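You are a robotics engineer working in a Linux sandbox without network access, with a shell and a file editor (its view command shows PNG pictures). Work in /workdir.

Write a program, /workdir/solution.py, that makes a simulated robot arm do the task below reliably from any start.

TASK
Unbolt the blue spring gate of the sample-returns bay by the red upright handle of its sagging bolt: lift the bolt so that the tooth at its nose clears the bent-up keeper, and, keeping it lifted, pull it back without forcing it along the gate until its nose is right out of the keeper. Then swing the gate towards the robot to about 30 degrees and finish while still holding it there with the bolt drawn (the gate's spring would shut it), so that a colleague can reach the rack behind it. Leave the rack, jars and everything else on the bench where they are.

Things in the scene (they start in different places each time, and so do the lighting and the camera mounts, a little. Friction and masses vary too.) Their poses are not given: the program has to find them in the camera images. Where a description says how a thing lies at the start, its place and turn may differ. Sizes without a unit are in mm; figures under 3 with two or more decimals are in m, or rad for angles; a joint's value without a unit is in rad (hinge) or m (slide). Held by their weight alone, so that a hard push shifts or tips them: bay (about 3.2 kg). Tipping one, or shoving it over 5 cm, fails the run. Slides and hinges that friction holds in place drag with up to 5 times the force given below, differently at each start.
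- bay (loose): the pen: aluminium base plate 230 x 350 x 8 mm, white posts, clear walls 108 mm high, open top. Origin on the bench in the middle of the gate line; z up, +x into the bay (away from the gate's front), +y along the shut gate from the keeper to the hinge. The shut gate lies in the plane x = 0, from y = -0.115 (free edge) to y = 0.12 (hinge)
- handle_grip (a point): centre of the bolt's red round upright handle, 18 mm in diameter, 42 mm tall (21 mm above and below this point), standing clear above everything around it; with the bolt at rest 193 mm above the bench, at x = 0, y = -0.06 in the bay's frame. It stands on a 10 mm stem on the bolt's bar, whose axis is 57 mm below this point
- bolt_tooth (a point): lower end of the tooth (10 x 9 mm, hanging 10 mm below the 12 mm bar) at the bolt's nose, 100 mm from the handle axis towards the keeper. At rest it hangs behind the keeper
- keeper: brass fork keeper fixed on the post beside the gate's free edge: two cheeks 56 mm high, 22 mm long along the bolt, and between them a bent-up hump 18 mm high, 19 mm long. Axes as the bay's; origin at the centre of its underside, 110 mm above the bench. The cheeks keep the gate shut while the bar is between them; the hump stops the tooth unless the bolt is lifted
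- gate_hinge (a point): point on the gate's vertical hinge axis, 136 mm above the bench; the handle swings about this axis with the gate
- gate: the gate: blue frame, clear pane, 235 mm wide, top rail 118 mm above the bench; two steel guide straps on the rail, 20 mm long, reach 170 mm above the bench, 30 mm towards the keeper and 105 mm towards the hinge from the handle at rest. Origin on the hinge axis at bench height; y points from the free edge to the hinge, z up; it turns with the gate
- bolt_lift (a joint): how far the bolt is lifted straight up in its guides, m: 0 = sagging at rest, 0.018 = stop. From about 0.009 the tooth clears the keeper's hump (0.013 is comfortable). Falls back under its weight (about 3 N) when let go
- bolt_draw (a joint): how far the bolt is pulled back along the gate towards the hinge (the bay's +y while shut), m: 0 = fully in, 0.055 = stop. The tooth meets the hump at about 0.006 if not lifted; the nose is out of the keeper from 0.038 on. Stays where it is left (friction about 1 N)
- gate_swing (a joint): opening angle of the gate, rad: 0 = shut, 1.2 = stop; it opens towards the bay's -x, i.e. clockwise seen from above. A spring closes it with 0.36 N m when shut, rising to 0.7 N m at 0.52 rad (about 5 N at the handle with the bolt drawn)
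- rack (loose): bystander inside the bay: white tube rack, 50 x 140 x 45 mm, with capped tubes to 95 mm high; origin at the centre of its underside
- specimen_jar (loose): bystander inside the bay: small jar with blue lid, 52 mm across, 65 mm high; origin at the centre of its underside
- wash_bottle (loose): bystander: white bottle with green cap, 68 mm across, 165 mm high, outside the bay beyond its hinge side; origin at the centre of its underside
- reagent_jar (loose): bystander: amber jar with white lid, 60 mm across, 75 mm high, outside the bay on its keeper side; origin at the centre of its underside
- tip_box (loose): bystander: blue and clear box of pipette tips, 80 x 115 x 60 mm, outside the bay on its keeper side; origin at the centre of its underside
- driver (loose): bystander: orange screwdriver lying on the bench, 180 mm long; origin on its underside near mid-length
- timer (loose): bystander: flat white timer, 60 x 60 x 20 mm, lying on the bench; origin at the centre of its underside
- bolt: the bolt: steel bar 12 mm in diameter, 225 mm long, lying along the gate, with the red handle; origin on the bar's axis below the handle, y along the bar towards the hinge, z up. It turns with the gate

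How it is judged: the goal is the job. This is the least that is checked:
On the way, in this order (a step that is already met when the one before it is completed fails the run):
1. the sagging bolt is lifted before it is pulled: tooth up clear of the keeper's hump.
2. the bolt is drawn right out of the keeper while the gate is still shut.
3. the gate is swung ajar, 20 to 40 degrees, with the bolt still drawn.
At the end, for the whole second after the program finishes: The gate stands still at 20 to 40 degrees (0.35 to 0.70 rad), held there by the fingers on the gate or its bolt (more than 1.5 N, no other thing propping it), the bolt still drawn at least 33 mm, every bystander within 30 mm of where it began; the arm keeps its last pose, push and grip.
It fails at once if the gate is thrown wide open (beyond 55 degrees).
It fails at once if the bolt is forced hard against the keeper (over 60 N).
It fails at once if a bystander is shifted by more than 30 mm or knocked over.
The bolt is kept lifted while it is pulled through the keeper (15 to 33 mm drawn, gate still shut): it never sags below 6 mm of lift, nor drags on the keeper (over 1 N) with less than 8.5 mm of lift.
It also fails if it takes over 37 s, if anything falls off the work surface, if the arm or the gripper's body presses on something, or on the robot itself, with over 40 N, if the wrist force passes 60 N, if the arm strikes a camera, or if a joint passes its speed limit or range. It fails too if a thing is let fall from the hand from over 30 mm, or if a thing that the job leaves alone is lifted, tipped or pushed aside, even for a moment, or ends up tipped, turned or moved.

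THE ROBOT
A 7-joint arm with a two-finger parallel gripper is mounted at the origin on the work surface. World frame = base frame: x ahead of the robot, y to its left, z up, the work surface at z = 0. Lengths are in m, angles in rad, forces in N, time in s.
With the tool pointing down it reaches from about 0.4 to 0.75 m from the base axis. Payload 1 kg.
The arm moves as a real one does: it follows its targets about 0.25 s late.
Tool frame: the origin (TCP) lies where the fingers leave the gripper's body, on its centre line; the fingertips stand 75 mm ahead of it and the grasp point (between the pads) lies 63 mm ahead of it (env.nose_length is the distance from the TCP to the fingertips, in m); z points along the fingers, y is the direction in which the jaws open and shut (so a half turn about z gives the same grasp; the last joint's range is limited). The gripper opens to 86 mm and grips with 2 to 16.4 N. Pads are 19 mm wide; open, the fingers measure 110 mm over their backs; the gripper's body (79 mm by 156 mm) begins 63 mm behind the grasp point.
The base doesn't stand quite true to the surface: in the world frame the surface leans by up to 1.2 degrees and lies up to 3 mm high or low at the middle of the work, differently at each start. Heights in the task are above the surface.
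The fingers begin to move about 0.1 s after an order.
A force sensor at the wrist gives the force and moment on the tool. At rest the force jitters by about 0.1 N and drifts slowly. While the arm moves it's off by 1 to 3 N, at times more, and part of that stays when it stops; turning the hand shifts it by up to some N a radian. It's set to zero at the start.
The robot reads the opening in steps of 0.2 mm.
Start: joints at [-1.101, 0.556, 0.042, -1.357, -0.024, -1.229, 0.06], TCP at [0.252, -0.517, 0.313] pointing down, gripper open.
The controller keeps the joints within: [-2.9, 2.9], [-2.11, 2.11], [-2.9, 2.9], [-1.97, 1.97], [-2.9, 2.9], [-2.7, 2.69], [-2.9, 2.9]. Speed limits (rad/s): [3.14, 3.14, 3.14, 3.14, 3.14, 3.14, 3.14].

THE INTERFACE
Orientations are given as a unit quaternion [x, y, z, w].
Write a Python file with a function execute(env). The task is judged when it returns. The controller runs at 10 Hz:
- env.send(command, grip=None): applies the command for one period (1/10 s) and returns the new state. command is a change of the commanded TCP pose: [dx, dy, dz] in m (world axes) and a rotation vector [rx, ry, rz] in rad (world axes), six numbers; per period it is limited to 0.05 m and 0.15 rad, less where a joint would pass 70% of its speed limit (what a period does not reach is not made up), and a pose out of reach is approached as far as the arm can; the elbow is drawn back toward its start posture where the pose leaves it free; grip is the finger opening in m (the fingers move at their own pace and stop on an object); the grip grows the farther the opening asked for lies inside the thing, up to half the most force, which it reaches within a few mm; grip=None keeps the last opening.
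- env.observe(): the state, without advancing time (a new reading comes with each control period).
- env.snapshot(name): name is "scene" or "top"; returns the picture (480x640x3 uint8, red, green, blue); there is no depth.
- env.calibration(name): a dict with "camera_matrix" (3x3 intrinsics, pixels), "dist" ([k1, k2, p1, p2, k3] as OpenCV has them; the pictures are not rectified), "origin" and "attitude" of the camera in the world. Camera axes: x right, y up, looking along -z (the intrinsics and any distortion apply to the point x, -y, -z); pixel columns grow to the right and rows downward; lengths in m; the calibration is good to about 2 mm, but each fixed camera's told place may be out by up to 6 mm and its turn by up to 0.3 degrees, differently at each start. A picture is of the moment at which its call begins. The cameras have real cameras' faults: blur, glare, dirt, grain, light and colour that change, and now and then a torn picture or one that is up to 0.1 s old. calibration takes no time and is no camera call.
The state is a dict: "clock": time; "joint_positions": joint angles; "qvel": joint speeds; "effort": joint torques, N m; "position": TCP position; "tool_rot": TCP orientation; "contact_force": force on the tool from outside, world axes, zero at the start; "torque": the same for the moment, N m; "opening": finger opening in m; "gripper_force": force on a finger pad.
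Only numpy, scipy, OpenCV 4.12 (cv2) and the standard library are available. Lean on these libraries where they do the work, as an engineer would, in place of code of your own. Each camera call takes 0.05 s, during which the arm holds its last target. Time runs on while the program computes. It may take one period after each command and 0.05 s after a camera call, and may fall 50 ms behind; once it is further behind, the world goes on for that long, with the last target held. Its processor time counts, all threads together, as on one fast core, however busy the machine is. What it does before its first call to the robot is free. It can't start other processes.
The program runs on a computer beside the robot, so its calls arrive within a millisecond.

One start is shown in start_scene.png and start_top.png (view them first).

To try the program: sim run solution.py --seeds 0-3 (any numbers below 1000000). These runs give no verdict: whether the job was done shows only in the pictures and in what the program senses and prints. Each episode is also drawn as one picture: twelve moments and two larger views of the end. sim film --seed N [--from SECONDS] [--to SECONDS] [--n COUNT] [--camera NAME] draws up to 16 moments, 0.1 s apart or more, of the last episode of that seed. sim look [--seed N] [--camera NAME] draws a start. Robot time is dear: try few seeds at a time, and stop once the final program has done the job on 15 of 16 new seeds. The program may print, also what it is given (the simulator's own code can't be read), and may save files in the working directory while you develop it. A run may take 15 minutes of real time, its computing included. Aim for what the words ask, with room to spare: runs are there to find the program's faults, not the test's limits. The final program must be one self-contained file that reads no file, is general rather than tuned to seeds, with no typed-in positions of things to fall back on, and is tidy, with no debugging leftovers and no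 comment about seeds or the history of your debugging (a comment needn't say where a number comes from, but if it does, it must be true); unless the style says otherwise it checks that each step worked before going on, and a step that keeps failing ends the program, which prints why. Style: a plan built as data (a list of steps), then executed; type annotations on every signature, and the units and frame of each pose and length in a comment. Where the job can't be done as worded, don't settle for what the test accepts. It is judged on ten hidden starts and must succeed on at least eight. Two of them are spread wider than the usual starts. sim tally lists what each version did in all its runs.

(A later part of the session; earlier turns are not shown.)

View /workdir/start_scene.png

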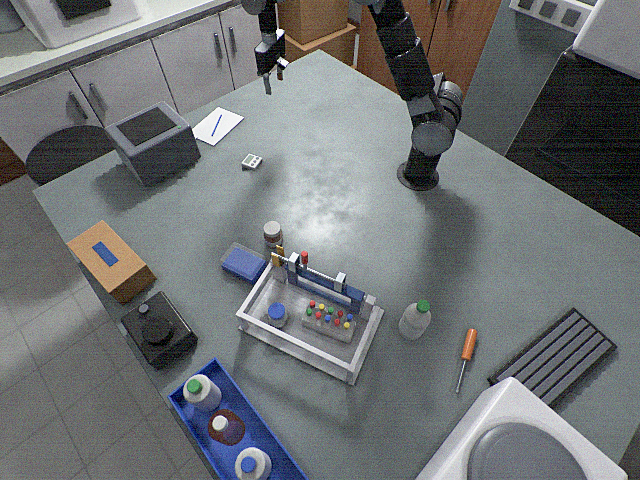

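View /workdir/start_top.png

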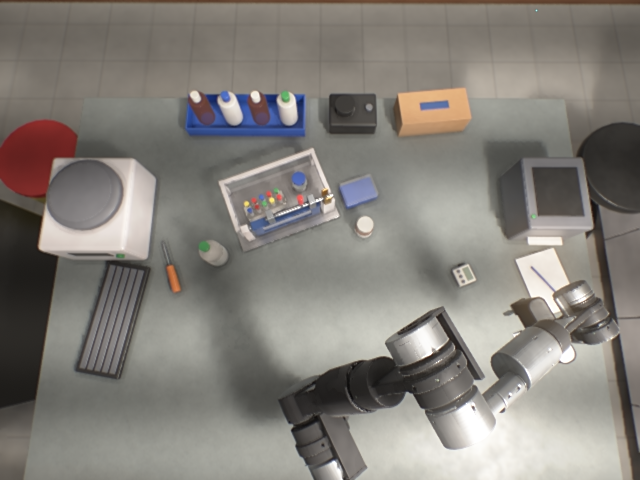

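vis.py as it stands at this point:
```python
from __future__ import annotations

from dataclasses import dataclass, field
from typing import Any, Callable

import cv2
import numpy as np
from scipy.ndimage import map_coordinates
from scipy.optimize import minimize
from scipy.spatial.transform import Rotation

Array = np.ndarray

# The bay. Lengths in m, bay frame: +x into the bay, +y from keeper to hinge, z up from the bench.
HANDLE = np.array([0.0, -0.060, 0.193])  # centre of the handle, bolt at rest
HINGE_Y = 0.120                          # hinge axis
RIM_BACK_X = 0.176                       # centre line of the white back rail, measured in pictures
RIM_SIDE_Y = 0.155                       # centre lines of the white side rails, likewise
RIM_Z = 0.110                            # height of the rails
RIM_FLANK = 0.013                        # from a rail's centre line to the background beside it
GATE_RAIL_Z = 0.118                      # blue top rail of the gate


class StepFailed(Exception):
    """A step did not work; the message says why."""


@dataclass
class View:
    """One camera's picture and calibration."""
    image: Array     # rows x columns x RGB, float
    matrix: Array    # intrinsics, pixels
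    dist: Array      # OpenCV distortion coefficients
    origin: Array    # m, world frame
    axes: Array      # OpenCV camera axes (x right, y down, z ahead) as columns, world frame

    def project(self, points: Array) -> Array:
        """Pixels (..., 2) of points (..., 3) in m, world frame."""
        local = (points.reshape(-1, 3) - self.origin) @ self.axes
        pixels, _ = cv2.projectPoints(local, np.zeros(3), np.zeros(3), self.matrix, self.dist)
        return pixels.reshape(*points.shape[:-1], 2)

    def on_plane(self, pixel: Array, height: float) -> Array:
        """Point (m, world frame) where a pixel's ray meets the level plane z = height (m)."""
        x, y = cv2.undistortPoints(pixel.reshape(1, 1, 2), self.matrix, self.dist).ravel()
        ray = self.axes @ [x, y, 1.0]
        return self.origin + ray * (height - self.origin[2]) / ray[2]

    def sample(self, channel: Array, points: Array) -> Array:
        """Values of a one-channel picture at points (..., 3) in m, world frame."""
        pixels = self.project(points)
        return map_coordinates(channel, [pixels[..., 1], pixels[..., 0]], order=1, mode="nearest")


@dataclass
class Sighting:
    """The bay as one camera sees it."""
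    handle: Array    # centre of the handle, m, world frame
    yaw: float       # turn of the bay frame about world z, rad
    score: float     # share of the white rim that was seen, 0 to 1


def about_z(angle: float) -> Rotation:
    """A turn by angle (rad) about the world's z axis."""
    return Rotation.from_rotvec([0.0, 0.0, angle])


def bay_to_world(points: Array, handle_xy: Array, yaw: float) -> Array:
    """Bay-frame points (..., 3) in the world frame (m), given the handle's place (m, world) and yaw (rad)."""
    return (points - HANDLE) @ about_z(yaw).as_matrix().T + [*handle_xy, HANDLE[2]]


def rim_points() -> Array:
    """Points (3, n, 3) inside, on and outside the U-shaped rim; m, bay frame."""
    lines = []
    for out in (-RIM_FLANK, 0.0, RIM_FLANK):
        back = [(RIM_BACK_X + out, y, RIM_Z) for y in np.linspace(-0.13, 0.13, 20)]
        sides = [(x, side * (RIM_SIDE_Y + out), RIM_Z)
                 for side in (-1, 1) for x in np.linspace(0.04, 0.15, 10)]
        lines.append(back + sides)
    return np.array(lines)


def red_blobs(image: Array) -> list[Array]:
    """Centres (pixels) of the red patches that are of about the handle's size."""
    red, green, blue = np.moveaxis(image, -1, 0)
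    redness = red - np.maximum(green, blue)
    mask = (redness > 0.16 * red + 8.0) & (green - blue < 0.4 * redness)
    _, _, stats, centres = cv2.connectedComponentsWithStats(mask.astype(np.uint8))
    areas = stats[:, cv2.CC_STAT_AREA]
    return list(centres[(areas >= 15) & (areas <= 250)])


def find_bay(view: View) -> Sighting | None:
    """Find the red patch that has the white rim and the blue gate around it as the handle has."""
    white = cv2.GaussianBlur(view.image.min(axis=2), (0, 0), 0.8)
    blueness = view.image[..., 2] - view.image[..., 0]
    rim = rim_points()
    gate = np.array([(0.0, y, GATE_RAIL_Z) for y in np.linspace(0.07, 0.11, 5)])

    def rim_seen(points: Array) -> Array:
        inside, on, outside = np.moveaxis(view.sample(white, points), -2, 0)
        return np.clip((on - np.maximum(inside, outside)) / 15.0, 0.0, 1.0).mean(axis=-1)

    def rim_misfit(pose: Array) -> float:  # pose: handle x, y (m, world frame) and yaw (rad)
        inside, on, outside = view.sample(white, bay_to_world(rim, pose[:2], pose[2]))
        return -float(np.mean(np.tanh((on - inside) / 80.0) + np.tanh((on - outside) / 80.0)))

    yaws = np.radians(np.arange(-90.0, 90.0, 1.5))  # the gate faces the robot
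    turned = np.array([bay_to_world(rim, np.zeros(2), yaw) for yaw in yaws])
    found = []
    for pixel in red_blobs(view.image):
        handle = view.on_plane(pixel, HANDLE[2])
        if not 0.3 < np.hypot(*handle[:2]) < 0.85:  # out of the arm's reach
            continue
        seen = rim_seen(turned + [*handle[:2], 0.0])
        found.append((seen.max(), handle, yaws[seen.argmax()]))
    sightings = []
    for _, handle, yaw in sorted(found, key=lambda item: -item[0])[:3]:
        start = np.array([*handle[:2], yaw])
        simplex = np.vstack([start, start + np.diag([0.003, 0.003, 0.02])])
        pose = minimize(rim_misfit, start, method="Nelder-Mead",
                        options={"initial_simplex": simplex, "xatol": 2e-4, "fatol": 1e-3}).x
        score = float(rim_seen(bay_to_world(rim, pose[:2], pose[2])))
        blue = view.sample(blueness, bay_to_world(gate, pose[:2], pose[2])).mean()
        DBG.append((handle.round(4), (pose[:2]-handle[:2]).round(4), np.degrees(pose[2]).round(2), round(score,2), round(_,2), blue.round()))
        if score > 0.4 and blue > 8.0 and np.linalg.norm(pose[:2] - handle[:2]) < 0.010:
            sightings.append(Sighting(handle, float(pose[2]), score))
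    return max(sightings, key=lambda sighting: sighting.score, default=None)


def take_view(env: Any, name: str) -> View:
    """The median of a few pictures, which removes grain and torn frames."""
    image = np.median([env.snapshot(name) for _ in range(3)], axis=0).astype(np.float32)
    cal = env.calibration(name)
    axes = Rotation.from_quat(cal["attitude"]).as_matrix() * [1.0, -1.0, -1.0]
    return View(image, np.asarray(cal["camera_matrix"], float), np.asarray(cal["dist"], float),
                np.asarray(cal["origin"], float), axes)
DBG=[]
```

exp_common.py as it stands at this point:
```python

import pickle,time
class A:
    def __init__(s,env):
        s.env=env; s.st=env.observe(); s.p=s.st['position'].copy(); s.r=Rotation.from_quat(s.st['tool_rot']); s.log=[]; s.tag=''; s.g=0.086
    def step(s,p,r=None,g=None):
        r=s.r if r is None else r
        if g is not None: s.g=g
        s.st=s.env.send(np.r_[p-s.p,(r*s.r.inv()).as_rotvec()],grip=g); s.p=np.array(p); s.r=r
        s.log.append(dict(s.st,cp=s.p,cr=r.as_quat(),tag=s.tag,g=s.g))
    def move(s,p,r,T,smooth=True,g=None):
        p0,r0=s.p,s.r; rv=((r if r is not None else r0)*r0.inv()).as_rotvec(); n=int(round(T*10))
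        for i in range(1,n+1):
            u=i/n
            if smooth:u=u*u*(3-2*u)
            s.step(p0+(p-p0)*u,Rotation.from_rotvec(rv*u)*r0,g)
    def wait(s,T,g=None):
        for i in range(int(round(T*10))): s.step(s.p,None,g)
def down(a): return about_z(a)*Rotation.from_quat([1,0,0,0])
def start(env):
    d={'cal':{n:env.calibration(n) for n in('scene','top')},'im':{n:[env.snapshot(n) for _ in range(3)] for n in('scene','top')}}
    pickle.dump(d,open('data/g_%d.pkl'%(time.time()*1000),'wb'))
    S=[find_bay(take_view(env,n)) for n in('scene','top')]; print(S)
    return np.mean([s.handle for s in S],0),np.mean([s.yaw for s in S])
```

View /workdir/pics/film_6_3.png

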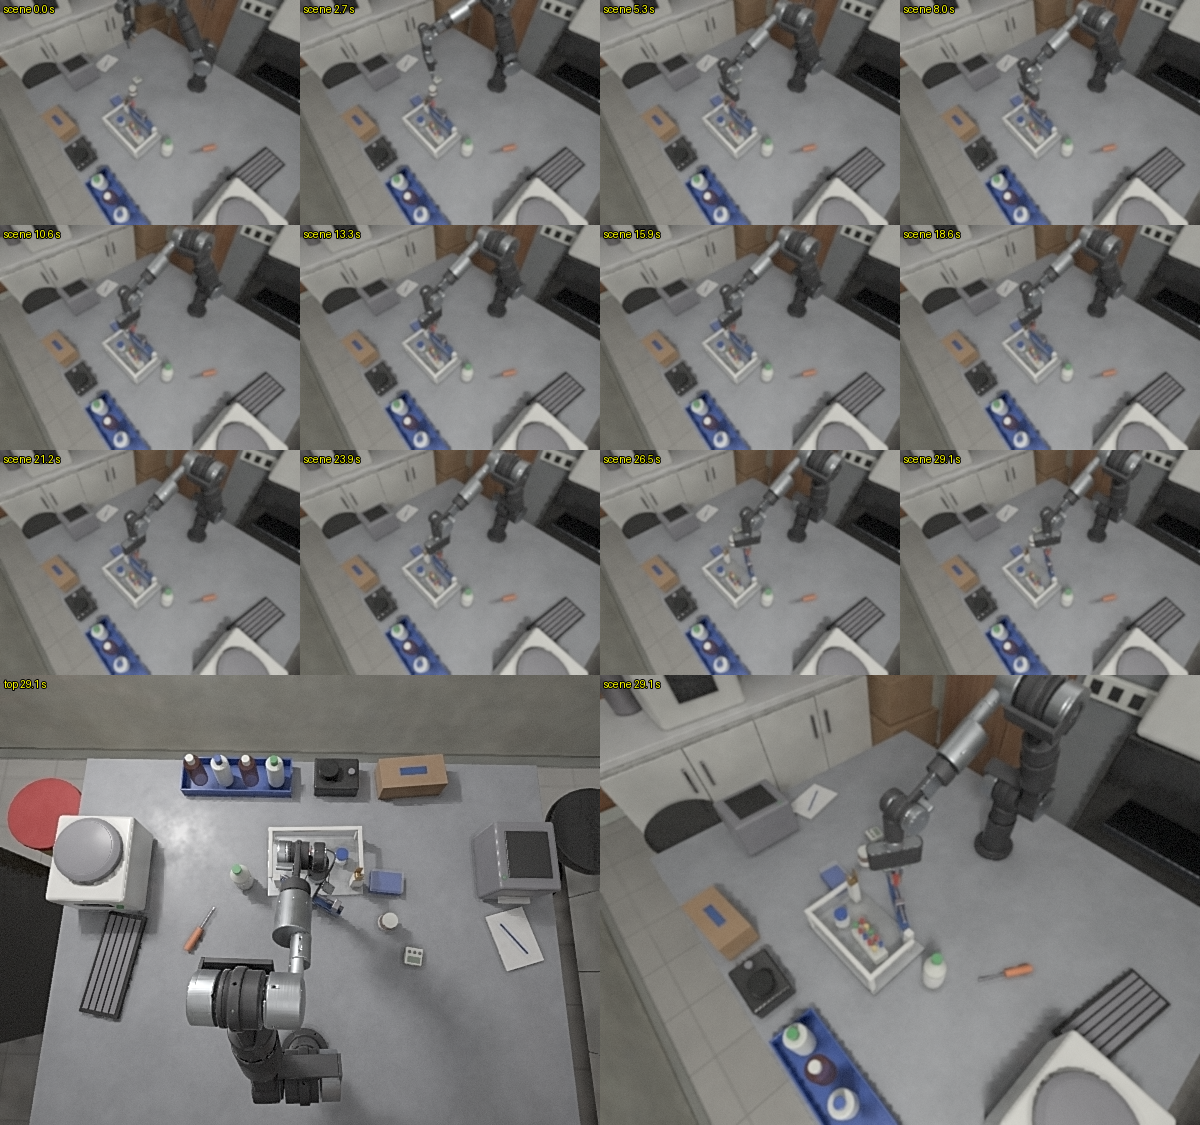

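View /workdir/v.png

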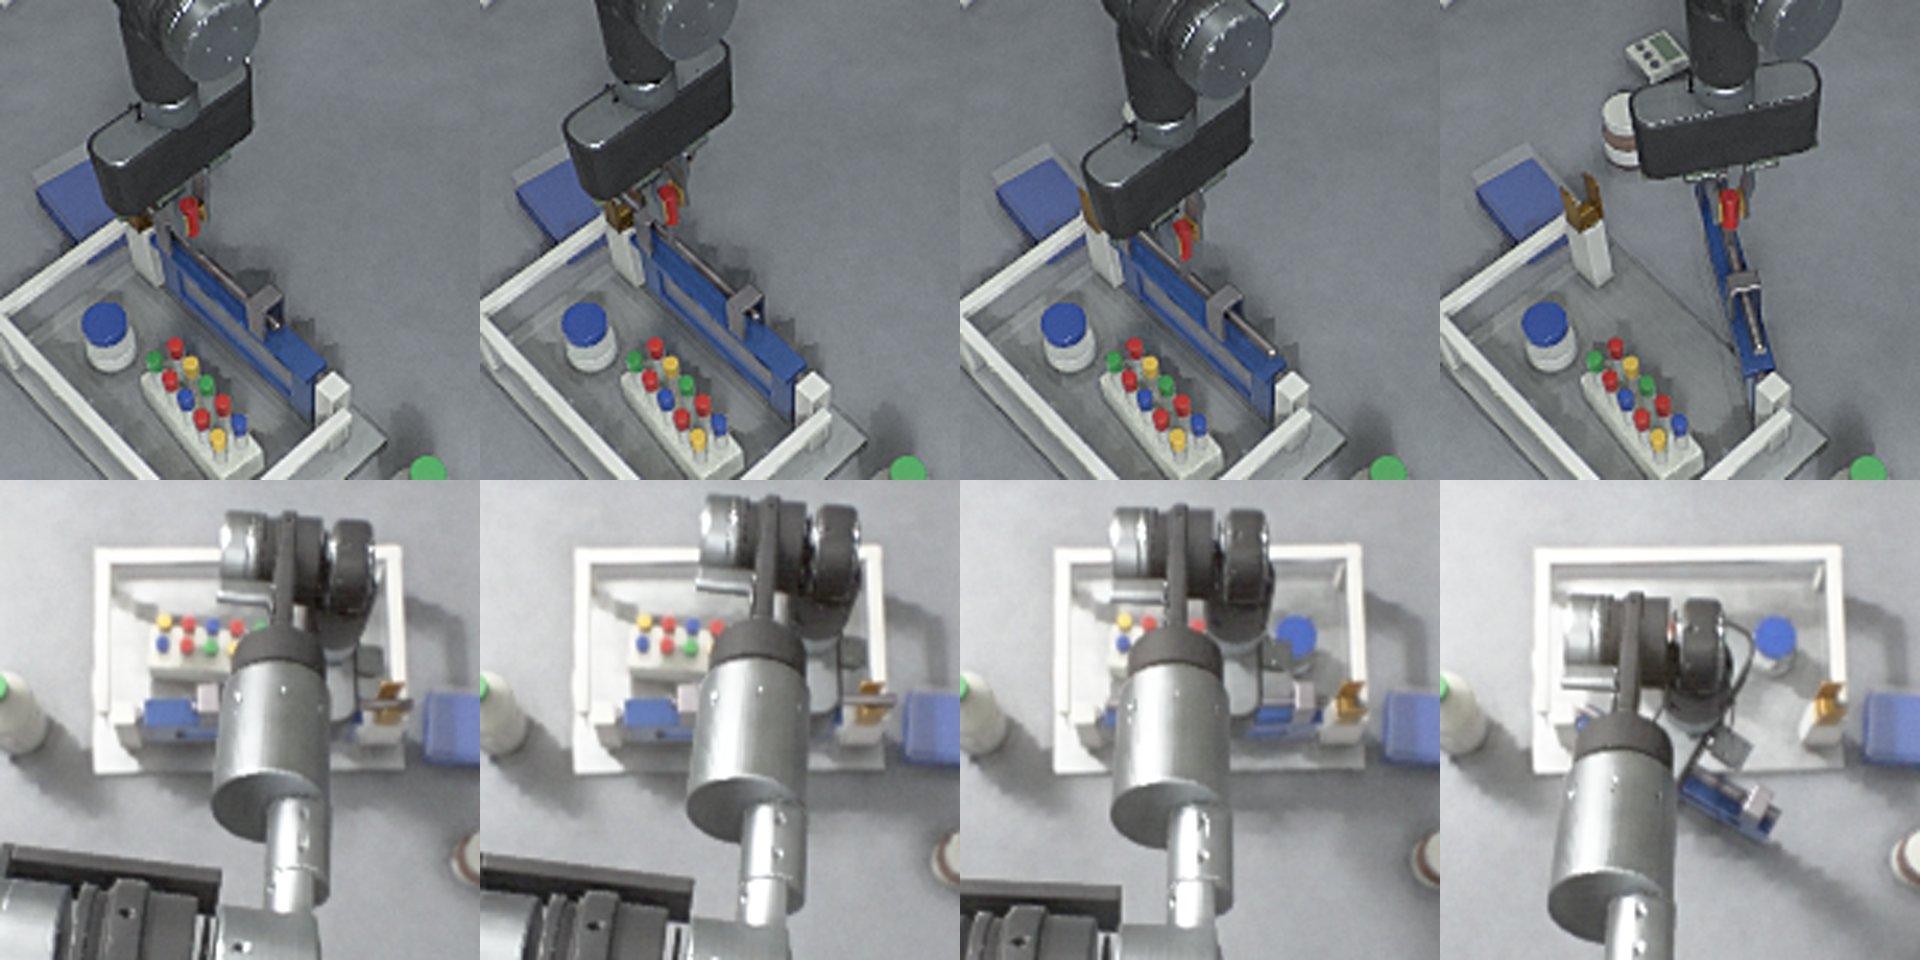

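```bash
cd /workdir; cat > solution.py <<'E'
"""Unbolt the spring gate of the sample-returns bay and hold it ajar.

The cameras give the bay's turn and the handle's rough place. Two light touches with a finger
then fix the handle to about a millimetre. One grip, with the jaws across the gate, serves to
lift the bolt, draw it and swing the gate.

Units are m, rad, N and s. World frame: the robot's base. Bay frame: origin on the bench in the
middle of the gate line, +x into the bay, +y from the keeper to the hinge, z up.
"""
from __future__ import annotations

from dataclasses import dataclass, field
from operator import attrgetter, itemgetter
from typing import Any, Callable

import cv2
import numpy as np
from scipy.ndimage import map_coordinates
from scipy.optimize import minimize
from scipy.spatial.transform import Rotation

Array = np.ndarray

# The bay (m, bay frame).
HANDLE = np.array([0.0, -0.060, 0.193])  # centre of the handle, bolt at rest
HINGE = np.array([0.0, 0.120, 0.193])    # the hinge axis at the handle's height
HANDLE_DIAMETER = 0.018
GATE_RAIL_Z = 0.118                      # blue top rail of the gate
RIM_Z = 0.110                            # white rails on top of the walls
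RIM_BACK_X = 0.176                       # centre line of the back rail, measured in pictures
RIM_SIDE_Y = 0.155                       # centre lines of the side rails, likewise
RIM_FLANK = 0.013                        # from a rail's centre line to the background beside it

# The robot.
UP = np.array([0.0, 0.0, 1.0])                # world frame
START_TCP = np.array([0.252, -0.517, 0.313])  # m, world frame: the controller's first target
GRASP_DEPTH = 0.063                           # m, tool frame: from the TCP to the grasp point
PERIOD = 0.1                                  # s
MAX_TURN_RATE = 1.3                           # rad/s, below the controller's limit

# Margins.
PROBE_OPENING = 0.076  # m between the fingers before and after a touch
TOUCH_FORCE = 0.3      # N on the pads that counts as a touch
FORCE_LIMIT = 12.0     # N at the wrist at which a move is given up
SAFE_LIFT = 0.0095     # m of bolt lift below which the bolt is not pulled on
HEIGHT_GAIN = 0.5      # feedback on the hand's height, against the stiction of the joints
LAST_MOMENT = 36.0     # s on the clock at which waiting and retrying end


class StepFailed(Exception):
    """A step did not work; the message says why."""


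def about_z(angle: float) -> Rotation:
    """A turn by angle (rad) about the world's z axis."""
    return Rotation.from_rotvec(angle * UP)


# ---------------------------------------------------------------- seeing

@dataclass
class View:
    """One camera's picture and calibration."""
    image: Array   # rows x columns x RGB
    matrix: Array  # intrinsics, pixels
    dist: Array    # OpenCV distortion coefficients
    origin: Array  # m, world frame
    axes: Array    # OpenCV camera axes (x right, y down, z ahead) as columns, world frame

    def on_plane(self, pixel: Array, height: float) -> Array:
        """The point (m, world frame) where a pixel's ray meets the plane z = height (m, world)."""
        x, y = cv2.undistortPoints(pixel.reshape(1, 1, 2), self.matrix, self.dist).ravel()
        ray = self.axes @ [x, y, 1.0]
        return self.origin + ray * (height - self.origin[2]) / ray[2]

    def sample(self, channel: Array, points: Array) -> Array:
        """The values of a one-channel picture at points (..., 3) in m, world frame."""
        local = (points.reshape(-1, 3) - self.origin) @ self.axes
        pixels, _ = cv2.projectPoints(local, np.zeros(3), np.zeros(3), self.matrix, self.dist)
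        values = map_coordinates(channel, pixels[:, 0, ::-1].T, order=1, mode="nearest")
        return values.reshape(points.shape[:-1])


@dataclass
class Sighting:
    """The bay as one camera sees it."""
    handle: Array  # m, world frame: centre of the handle
    yaw: float     # rad: turn of the bay frame about the world's z
    score: float   # share of the white rim that was seen, 0 to 1


def take_view(env: Any, name: str) -> View:
    """The median of three pictures, which suppresses grain and torn frames."""
    image = np.median([env.snapshot(name) for _ in range(3)], axis=0).astype(np.float32)
    cal = env.calibration(name)
    axes = Rotation.from_quat(cal["attitude"]).as_matrix() * [1.0, -1.0, -1.0]
    return View(image, np.asarray(cal["camera_matrix"], float), np.asarray(cal["dist"], float),
                np.asarray(cal["origin"], float), axes)


def bay_to_world(points: Array, pose: Array) -> Array:
    """Points (..., 3) from the bay frame to the world frame (m).

    pose is the handle's x and y (m, world frame) and the bay's yaw (rad).
    """
    return (points - HANDLE) @ about_z(pose[2]).as_matrix().T + [pose[0], pose[1], HANDLE[2]]


def rim_points() -> Array:
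    """Points (3, n, 3) inside, on and outside the U-shaped rim; m, bay frame."""
    lines = []
    for out in (-RIM_FLANK, 0.0, RIM_FLANK):
        back = [(RIM_BACK_X + out, y, RIM_Z) for y in np.linspace(-0.13, 0.13, 20)]
        sides = [(x, side * (RIM_SIDE_Y + out), RIM_Z)
                 for side in (-1, 1) for x in np.linspace(0.04, 0.15, 10)]
        lines.append(back + sides)
    return np.array(lines)


def red_patches(image: Array) -> Array:
    """Centres (n, 2; pixels) of the red patches that are of about the handle's size."""
    red, green, blue = np.moveaxis(image, -1, 0)
    redness = red - np.maximum(green, blue)
    mask = (redness > 0.16 * red + 8.0) & (green - blue < 0.4 * redness)
    _, _, stats, centres = cv2.connectedComponentsWithStats(mask.astype(np.uint8))
    areas = stats[:, cv2.CC_STAT_AREA]
    return centres[(areas >= 15) & (areas <= 250)]


def find_bay(view: View) -> Sighting | None:
    """Find the red patch that has the white rim and the blue gate around it as the handle has."""
    whiteness = cv2.GaussianBlur(view.image.min(axis=2), (0, 0), 0.8)
    blueness = view.image[..., 2] - view.image[..., 0]
    rim = rim_points()
    gate = np.array([(0.0, y, GATE_RAIL_Z) for y in np.linspace(0.07, 0.11, 5)])  # m, bay frame

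    def rim_seen(points: Array) -> Array:
        """The share of a rim (..., 3, n, 3; m, world frame) that is whiter than both its flanks."""
        inside, on, outside = np.moveaxis(view.sample(whiteness, points), -2, 0)
        return np.clip((on - np.maximum(inside, outside)) / 15.0, 0.0, 1.0).mean(axis=-1)

    def rim_misfit(pose: Array) -> float:
        """A smooth cost that is least where the rim fits; pose as for bay_to_world."""
        inside, on, outside = view.sample(whiteness, bay_to_world(rim, pose))
        return -float(np.mean(np.tanh((on - inside) / 80.0) + np.tanh((on - outside) / 80.0)))

    yaws = np.radians(np.arange(-90.0, 90.0, 1.5))  # the gate faces the robot
    turned_rims = np.array([bay_to_world(rim, np.array([0.0, 0.0, yaw])) for yaw in yaws])
    guesses = []
    for pixel in red_patches(view.image):
        handle = view.on_plane(pixel, HANDLE[2])
        if 0.3 < np.hypot(handle[0], handle[1]) < 0.85:  # m from the base axis: about in reach
            seen = rim_seen(turned_rims + [handle[0], handle[1], 0.0])
            guesses.append((seen.max(), handle, yaws[seen.argmax()]))

    sightings = []
    for _, handle, yaw in sorted(guesses, key=itemgetter(0), reverse=True)[:3]:
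        start = np.array([handle[0], handle[1], yaw])
        simplex = np.vstack([start, start + np.diag([0.003, 0.003, 0.02])])
        pose = minimize(rim_misfit, start, method="Nelder-Mead",
                        options={"initial_simplex": simplex, "xatol": 2e-4, "fatol": 1e-3}).x
        score = float(rim_seen(bay_to_world(rim, pose)))
        gate_is_blue = view.sample(blueness, bay_to_world(gate, pose)).mean() > 12.0
        rim_agrees = np.linalg.norm(pose[:2] - handle[:2]) < 0.012  # m
        if score > 0.5 and gate_is_blue and rim_agrees:
            sightings.append(Sighting(handle, float(pose[2]), score))
    return max(sightings, key=attrgetter("score"), default=None)


# ---------------------------------------------------------------- moving

class Arm:
    """The arm with its tool pointing down, steered by the grasp point and the hand's heading.

    Points are in m, world frame. The heading (rad) is that of the tool's x axis about the world's
    z; the jaws open at right angles to it.
    """

    def __init__(self, env: Any) -> None:
        self.env = env
        self.state = env.observe()
        tool_x = Rotation.from_quat(self.state["tool_rot"]).apply([1.0, 0.0, 0.0])
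        self.target = START_TCP - GRASP_DEPTH * UP
        self.heading = float(np.arctan2(tool_x[1], tool_x[0]))
        self.force_zero = np.zeros(3)  # N, world frame

    @property
    def point(self) -> Array:
        """The measured grasp point; m, world frame."""
        ahead = Rotation.from_quat(self.state["tool_rot"]).apply([0.0, 0.0, GRASP_DEPTH])
        return self.state["position"] + ahead

    @property
    def force(self) -> Array:
        """The force on the tool since the last tare; N, world frame."""
        return self.state["contact_force"] - self.force_zero

    def tare(self) -> None:
        """Take the present force reading as zero."""
        self.force_zero = np.array(self.state["contact_force"])

    def send(self, point: Array, heading: float, opening: float | None = None) -> None:
        """Aim at a point (m, world frame), heading (rad) and finger opening (m) for one period."""
        command = np.concatenate([point - self.target, (heading - self.heading) * UP])
        self.state = self.env.send(command, grip=opening)
        self.target, self.heading = np.array(point), heading

    def hold(self, opening: float | None = None) -> None:
        """Keep the target for one period, with the fingers sent to opening (m) if given."""
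        self.send(self.target, self.heading, opening)

    def check_force(self) -> None:
        """Stop pushing and fail if something is in the way."""
        load = float(np.linalg.norm(self.force))
        if load > FORCE_LIMIT:
            self.send(self.point, self.heading)
            raise StepFailed(f"the hand met {load:.0f} N of resistance")

    def move(self, point: Array, heading: float, duration: float,
             opening: float | None = None) -> None:
        """Go straight to a point (m, world frame) and heading (rad) in at least duration (s)."""
        start, start_heading = self.target, self.heading
        turn = heading - start_heading
        for share in ease(max(duration, 1.5 * abs(turn) / MAX_TURN_RATE)):
            self.send(start + share * (point - start), start_heading + share * turn, opening)
            self.check_force()

    def settle(self, tolerance: float, patience: float, quiet: float = 0.3) -> float:
        """Wait up to patience (s) to be still for quiet (s) within tolerance (m) of the target.

        Returns the distance (m) that is left.
        """
        window = round(quiet / PERIOD) + 1
        trail = [self.point]
        for _ in range(round(patience / PERIOD)):
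            self.hold()
            trail.append(self.point)
            still = len(trail) >= window and np.ptp(trail[-window:], axis=0).max() < 0.0006  # m
            near = np.linalg.norm(self.point - self.target) < tolerance
            if (still and near) or self.state["clock"] > LAST_MOMENT:
                break
        return float(np.linalg.norm(self.point - self.target))


def ease(duration: float) -> Array:
    """Progress from 0 to 1, one value per period of duration (s); peak rate 1.5 times the mean."""
    time = np.linspace(0.0, 1.0, int(np.ceil(duration / PERIOD)) + 1)[1:]
    return time * time * (3.0 - 2.0 * time)


# ---------------------------------------------------------------- the steps

@dataclass
class Job:
    """The robot and what is known so far."""
    arm: Arm
    handle: Array = field(init=False)  # m, world frame: where the handle is gripped, bolt at rest
    yaw: float = field(init=False)     # rad: turn of the bay frame about the world's z
    lift: float = 0.0                  # m, bay z: the lift at which the bolt is being held
    draw: float = 0.0                  # m, bay y: the draw at which the bolt is being held

    def to_world(self, offset: Array | tuple[float, float, float]) -> Array:
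        """An offset from the resting handle (m, bay axes) as a point in the world frame (m)."""
        return self.handle + about_z(self.yaw).apply(offset)

    def joints(self) -> tuple[float, float, float]:
        """Bolt lift (m), bolt draw (m) and gate swing (rad), from where the hand has the handle."""
        x, y, z = about_z(-self.yaw).apply(self.arm.point - self.to_world(HINGE - HANDLE))
        return float(z), float(HINGE[1] - HANDLE[1] - np.hypot(x, y)), float(np.arctan2(-x, -y))

    def check_grip(self) -> None:
        """Fail unless the fingers are pressing on something as thick as the handle."""
        opening, squeeze = self.arm.state["opening"], self.arm.state["gripper_force"]
        if abs(opening - HANDLE_DIAMETER) > 0.002 or squeeze < 4.0:
            raise StepFailed(f"the handle is not in the grip ({opening * 1e3:.1f} mm, {squeeze:.1f} N)")

    def steer_handle(self, draw: float, swing: float) -> None:
        """For one period, take the lifted handle to a draw (m) and a gate swing (rad)."""
        hinge = HINGE - HANDLE
        height = self.lift + HEIGHT_GAIN * (self.lift - self.joints()[0])
        offset = hinge + about_z(-swing).apply(np.array([0.0, draw, height]) - hinge)
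        self.arm.send(self.to_world(offset), self.yaw + np.pi / 2 - swing)


def locate_bay(job: Job) -> str:
    """Find the handle and the bay's turn with both cameras, or with the one that can see them."""
    found = [find_bay(take_view(job.arm.env, name)) for name in ("scene", "top")]
    sightings = [sighting for sighting in found if sighting is not None]
    if not sightings:
        raise StepFailed("neither camera shows the red handle with the bay around it")
    best = max(sightings, key=attrgetter("score"))
    agreeing = [other for other in sightings  # within 0.035 m and 0.06 rad
                if np.linalg.norm(other.handle - best.handle) < 0.035 and abs(other.yaw - best.yaw) < 0.06]
    job.handle = np.mean([sighting.handle for sighting in agreeing], axis=0)
    job.yaw = float(np.mean([sighting.yaw for sighting in agreeing]))
    return (f"handle at {job.handle.round(3)}, bay turned {np.degrees(job.yaw):.1f} deg, "
            f"seen by {len(agreeing)} of 2 cameras")


def place_hand(job: Job, offset: tuple[float, float, float], turn: float, duration: float,
               tolerance: float) -> str:
    """Bring the open hand to within tolerance (m) of an offset from the handle (m, bay axes).

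    turn (rad, about the bay's z) is 0 for jaws along the bolt; duration is in s.
    """
    arm = job.arm
    arm.move(job.to_world(offset), job.yaw + turn, duration, PROBE_OPENING)
    error = arm.settle(tolerance, patience=1.5)
    if error > 2.0 * tolerance:
        arm.target = arm.point  # so that another attempt makes up the difference
        raise StepFailed(f"the hand stopped {error * 1e3:.0f} mm from its target")
    return f"{error * 1e3:.1f} mm from the target"


def touch_handle(job: Job, axis: tuple[float, float, float]) -> str:
    """Close slowly until one finger touches; correct the handle's place along axis (bay frame)."""
    arm = job.arm
    direction = about_z(job.yaw).apply(axis)
    free_moment = np.array(arm.state["torque"])
    for opening in np.arange(PROBE_OPENING, HANDLE_DIAMETER - 0.008, -0.002):
        arm.hold(float(opening))
        if arm.state["gripper_force"] > TOUCH_FORCE:
            break
    touched = arm.state["gripper_force"] > TOUCH_FORCE
    # The moment at the wrist tells which of the two fingers is being pushed outwards.
    side = np.sign(np.cross(UP, arm.state["torque"] - free_moment) @ direction)
    centre = arm.point + side * direction * (arm.state["opening"] - HANDLE_DIAMETER) / 2.0
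    correction = float((centre - job.handle) @ direction)
    for _ in range(3):
        arm.hold(PROBE_OPENING)
    if not touched or abs(correction) > 0.022:  # m: more than the cameras can be out
        raise StepFailed("the fingers did not find the handle where the cameras show it")
    job.handle = job.handle + correction * direction
    return f"the handle lies {correction * 1e3:+.1f} mm from where it was seen"


def grip_handle(job: Job) -> str:
    """Close on the handle and take the hand's place as the zero of the bolt's and gate's travel."""
    arm = job.arm
    arm.tare()
    for opening in (0.050, 0.034, 0.026, 0.022, 0.019, 0.016, 0.010, 0.0):  # m, slowing near the handle
        arm.hold(opening)
    try:
        job.check_grip()
    except StepFailed:
        arm.move(arm.target, arm.heading, 0.5, PROBE_OPENING)
        raise
    job.handle = arm.point
    return f"{arm.state['opening'] * 1e3:.1f} mm at {arm.state['gripper_force']:.1f} N"


def lift_bolt(job: Job, lift: float, duration: float) -> str:
    """Raise the bolt by lift (m, bay z) in duration (s) and wait until it is really up."""
    arm = job.arm
    start = float(arm.target[2] - job.handle[2])
    job.lift = lift
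    for share in ease(duration):
        arm.send(job.to_world((0.0, 0.0, start + share * (lift - start))), arm.heading)
        arm.check_force()
    periods_up = 0
    for _ in range(25):
        job.steer_handle(0.0, 0.0)
        arm.check_force()
        job.check_grip()
        periods_up = periods_up + 1 if abs(job.joints()[0] - lift) < 0.002 else 0  # m
        if periods_up == 3:
            return f"lift {job.joints()[0] * 1e3:.1f} mm, load {-arm.force[2]:.1f} N"
    raise StepFailed(f"the bolt is at {job.joints()[0] * 1e3:.1f} mm of lift")


def draw_bolt(job: Job, draw: float, duration: float) -> str:
    """Pull the lifted bolt back to draw (m, bay y) in duration (s); stop pulling if it sags."""
    arm = job.arm
    start = job.draw
    lifts, loads = [], []
    for share in np.append(ease(duration), np.ones(4)):
        for _ in range(10):
            if job.joints()[0] >= SAFE_LIFT:
                break
            job.steer_handle(job.joints()[1], 0.0)
        else:
            raise StepFailed("the bolt does not stay lifted")
        job.draw = start + share * (draw - start)
        job.steer_handle(job.draw, 0.0)
        arm.check_force()
        job.check_grip()
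        lifts.append(job.joints()[0])
        loads.append(np.linalg.norm(arm.force))
    drawn = job.joints()[1]
    if drawn < draw - 0.004:  # m
        raise StepFailed(f"the bolt came back only {drawn * 1e3:.0f} mm")
    return (f"draw {drawn * 1e3:.1f} mm, lift {min(lifts) * 1e3:.1f} to {max(lifts) * 1e3:.1f} mm, "
            f"at most {max(loads):.1f} N")


def swing_gate(job: Job, swing: float, duration: float) -> str:
    """Take the drawn handle round the hinge to a gate angle of swing (rad) in duration (s)."""
    start = job.joints()[2]
    loads = []
    for share in np.append(ease(duration), np.ones(4)):
        job.steer_handle(job.draw, start + share * (swing - start))
        job.arm.check_force()
        job.check_grip()
        loads.append(np.linalg.norm(job.arm.force))
    angle = job.joints()[2]
    if abs(angle - swing) > 0.07:  # rad
        raise StepFailed(f"the gate stands at {np.degrees(angle):.0f} deg")
    return f"{np.degrees(angle):.1f} deg, at most {max(loads):.1f} N"


def hold_gate(job: Job, swings: tuple[float, float], least_draw: float) -> str:
    """Come to rest; confirm the gate's angle (rad), the draw (m) and the pull of the spring."""
    arm = job.arm
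    arm.settle(tolerance=0.004, patience=4.0, quiet=1.2)
    job.check_grip()
    _, draw, swing = job.joints()
    pull = float(arm.force @ about_z(job.yaw - swing).apply([1.0, 0.0, 0.0]))  # N, towards shut
    report = f"gate at {np.degrees(swing):.1f} deg, draw {draw * 1e3:.1f} mm, spring pulls {pull:.1f} N"
    if not (swings[0] < swing < swings[1] and draw > least_draw and pull > 1.5):
        raise StepFailed(report)
    return report


# ---------------------------------------------------------------- the plan

@dataclass(frozen=True)
class Step:
    """An action that checks its own result: it returns a report or raises StepFailed."""
    name: str
    action: Callable[..., str]
    arguments: dict[str, Any] = field(default_factory=dict)
    attempts: int = 2


# Offsets are of the grasp point from the resting handle (m, bay axes); turns and swings are in rad,
# durations in s. Before each touch the hand stands to one side, so that the finger that arrives
# first presses the bolt, or the gate, against its stop and moves nothing.
PLAN = [
    Step("find the bay", locate_bay, attempts=4),
    Step("hover over the handle", place_hand,
         dict(offset=(0.0, -0.013, 0.065), turn=0.0, duration=3.0, tolerance=0.004)),
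    Step("straddle the handle along the bolt", place_hand,
         dict(offset=(0.0, -0.013, 0.009), turn=0.0, duration=1.2, tolerance=0.003)),
    Step("touch the handle along the bolt", touch_handle, dict(axis=(0.0, 1.0, 0.0))),
    Step("turn the jaws across the gate", place_hand,
         dict(offset=(0.013, 0.0, 0.006), turn=np.pi / 2, duration=1.9, tolerance=0.003)),
    Step("touch the handle across the gate", touch_handle, dict(axis=(1.0, 0.0, 0.0))),
    Step("centre on the handle", place_hand,
         dict(offset=(0.0, 0.0, 0.002), turn=np.pi / 2, duration=0.8, tolerance=0.002)),
    Step("grip the handle", grip_handle),
    Step("lift the bolt", lift_bolt, dict(lift=0.0135, duration=1.2)),
    Step("draw the bolt", draw_bolt, dict(draw=0.047, duration=3.0)),
    Step("swing the gate", swing_gate, dict(swing=np.radians(30.0), duration=3.2)),
    Step("hold the gate", hold_gate, dict(swings=(0.40, 0.65), least_draw=0.040)),
]


def run_step(job: Job, step: Step) -> bool:
    """Try a step until it works or its attempts, or the time, run out."""
    for attempt in range(1, step.attempts + 1):
        try:
            report = step.action(job, **step.arguments)
        except StepFailed as failure:
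            print(f"{step.name}: attempt {attempt} failed: {failure}")
            if job.arm.state["clock"] > LAST_MOMENT:
                break
        else:
            print(f"{job.arm.state['clock']:4.1f} s  {step.name}: {report}")
            return True
    return False


def execute(env: Any) -> None:
    """Carry out the plan; the arm keeps its last pose and grip when this returns."""
    job = Job(Arm(env))
    for step in PLAN:
        if not run_step(job, step):
            print(f"Stopped: could not {step.name}.")
            return
    print("Done: holding the gate ajar with the bolt drawn.")
E
cat > devtail.py <<'E'

import pickle,time
_execute=execute
class Rec:
    def __init__(s,env): s.e=env; s.log=[]; s.im={'scene':[],'top':[]}
    def send(s,c,grip=None):
        st=s.e.send(c,grip=grip); s.log.append(dict(st,c=np.array(c),g=grip)); return st
    def observe(s): return s.e.observe()
    def calibration(s,n): return s.e.calibration(n)
    def snapshot(s,n): i=s.e.snapshot(n); s.im[n].append(i); return i
def execute(env):
    r=Rec(env); job=Job(Arm(r)); marks=[]
    for step in PLAN:
        ok=run_step(job,step); marks.append((step.name,len(r.log)))
        if not ok: break
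    if ok:
        a=job.arm; P=[]
        for i in range(12): a.hold(); P.append(job.joints())
        P=np.array(P); print('after: max rate rad/s',np.abs(np.diff(P[:,2])).max()*10)
        marks.append(('after',len(r.log)))
        sw=P[-1,2]; e=about_z(job.yaw-sw).apply([0,1,0]); f0=a.force.copy()
        for i in range(14):
            a.send(a.target+UP*.0007,a.heading)
            if a.force[2]<f0[2]-2.5: break
        print('top stop at',job.joints()[0],a.force[2]-f0[2]); a.send(a.target-UP*.004,a.heading)
        for i in range(18):
            a.send(a.target+e*.001,a.heading)
            if a.force@e<-8: break
        print('draw stop at',job.joints()[1],a.force@e)
    t=time.time()*1000
    pickle.dump(dict(log=r.log,marks=marks,h=job.handle,yaw=job.yaw,im=r.im,cal={n:env.calibration(n) for n in r.im}),open('data/g_%d.pkl'%t,'wb')); print(int(t))
E
cat solution.py devtail.py > dev.py; sim run dev.py --seeds 10-12
```

```text
seed 10: ran (32.3 s, 0.1 s of it while the program computed)
  peaks (forces smoothed over 0.04 s; joint_speed as a share of its limit): {'wrist_N': 13.6, 'joint_speed': 0.35}
  printed:
     0.0 s  find the bay: handle at [ 0.578 -0.208  0.193], bay turned -24.3 deg, seen by 2 of 2 cameras
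     4.1 s  hover over the handle: 0.6 mm from the target
     6.5 s  straddle the handle along the bolt: 1.8 mm from the target
     8.9 s  touch the handle along the bolt: the handle lies -1.7 mm from where it was seen
    12.3 s  turn the jaws across the gate: 0.8 mm from the target
    14.6 s  touch the handle across the gate: the handle lies +0.9 mm from where it was seen
    16.0 s  centre on the handle: 0.7 mm from the target
    16.8 s  grip the handle: 17.9 mm at 8.2 N
    18.3 s  lift the bolt: lift 14.1 mm, load 3.2 N
    21.7 s  draw the bolt: draw 46.1 mm, lift 13.3 to 15.1 mm, at most 7.0 N
    25.3 s  swing the gate: 29.9 deg, at most 7.0 N
    26.5 s  hold the gate: gate at 30.1 deg, draw 47.3 mm, spring pulls 3.8 N
    after: max rate rad/s 0.0008687740876212047
    top stop at 0.019095411661958963 -2.8418187530415078
    draw stop at 0.06235132305187367 -2.1245739405131276
    1799222091248
seed 11: ran (32.26 s, 0.06 s of it while the program computed)
  peaks (forces smoothed over 0.04 s; joint_speed as a share of its limit): {'wrist_N': 10.74, 'joint_speed': 0.34}
  printed:
     0.0 s  find the bay: handle at [ 0.542 -0.045  0.193], bay turned -5.6 deg, seen by 2 of 2 cameras
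     4.2 s  hover over the handle: 0.6 mm from the target
     6.8 s  straddle the handle along the bolt: 0.4 mm from the target
     8.9 s  touch the handle along the bolt: the handle lies +1.6 mm from where it was seen
    12.3 s  turn the jaws across the gate: 0.7 mm from the target
    14.9 s  touch the handle across the gate: the handle lies +3.3 mm from where it was seen
    16.3 s  centre on the handle: 0.7 mm from the target
    17.1 s  grip the handle: 17.6 mm at 8.2 N
    18.6 s  lift the bolt: lift 14.1 mm, load 3.5 N
    22.0 s  draw the bolt: draw 45.0 mm, lift 14.1 to 15.8 mm, at most 6.7 N
    25.6 s  swing the gate: 29.6 deg, at most 6.7 N
    26.9 s  hold the gate: gate at 29.9 deg, draw 46.4 mm, spring pulls 3.9 N
    after: max rate rad/s 0.0011961405630100952
    top stop at 0.01702396956040605 -2.768168830051456
    draw stop at 0.06206147330629616 -2.5786546223285356
    1799222091435
seed 12: ran (32.05 s, 0.05 s of it while the program computed)
  peaks (forces smoothed over 0.04 s; joint_speed as a share of its limit): {'wrist_N': 8.29, 'joint_speed': 0.35}
  printed:
     0.0 s  find the bay: handle at [0.558 0.041 0.193], bay turned -5.7 deg, seen by 2 of 2 cameras
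     4.2 s  hover over the handle: 0.6 mm from the target
     6.8 s  straddle the handle along the bolt: 0.5 mm from the target
     9.1 s  touch the handle along the bolt: the handle lies -0.7 mm from where it was seen
    12.4 s  turn the jaws across the gate: 0.6 mm from the target
    14.6 s  touch the handle across the gate: the handle lies -1.6 mm from where it was seen
    16.1 s  centre on the handle: 0.9 mm from the target
    16.9 s  grip the handle: 17.6 mm at 8.2 N
    18.4 s  lift the bolt: lift 14.1 mm, load 2.3 N
    21.8 s  draw the bolt: draw 47.2 mm, lift 13.4 to 15.4 mm, at most 4.1 N
    25.4 s  swing the gate: 29.6 deg, at most 6.4 N
    26.8 s  hold the gate: gate at 30.0 deg, draw 44.6 mm, spring pulls 5.0 N
    after: max rate rad/s 0.0017714786511924263
    top stop at 0.016188878732010716 -3.4874395096527184
    draw stop at 0.06229733051899887 -2.0715568787485172
    1799222091645
seed 10 drawn, picture: /workdir/pics/film_9_10.png
seed 11 drawn, picture: /workdir/pics/film_9_11.png
seed 12 drawn, picture: /workdir/pics/film_9_12.png
3 run
```

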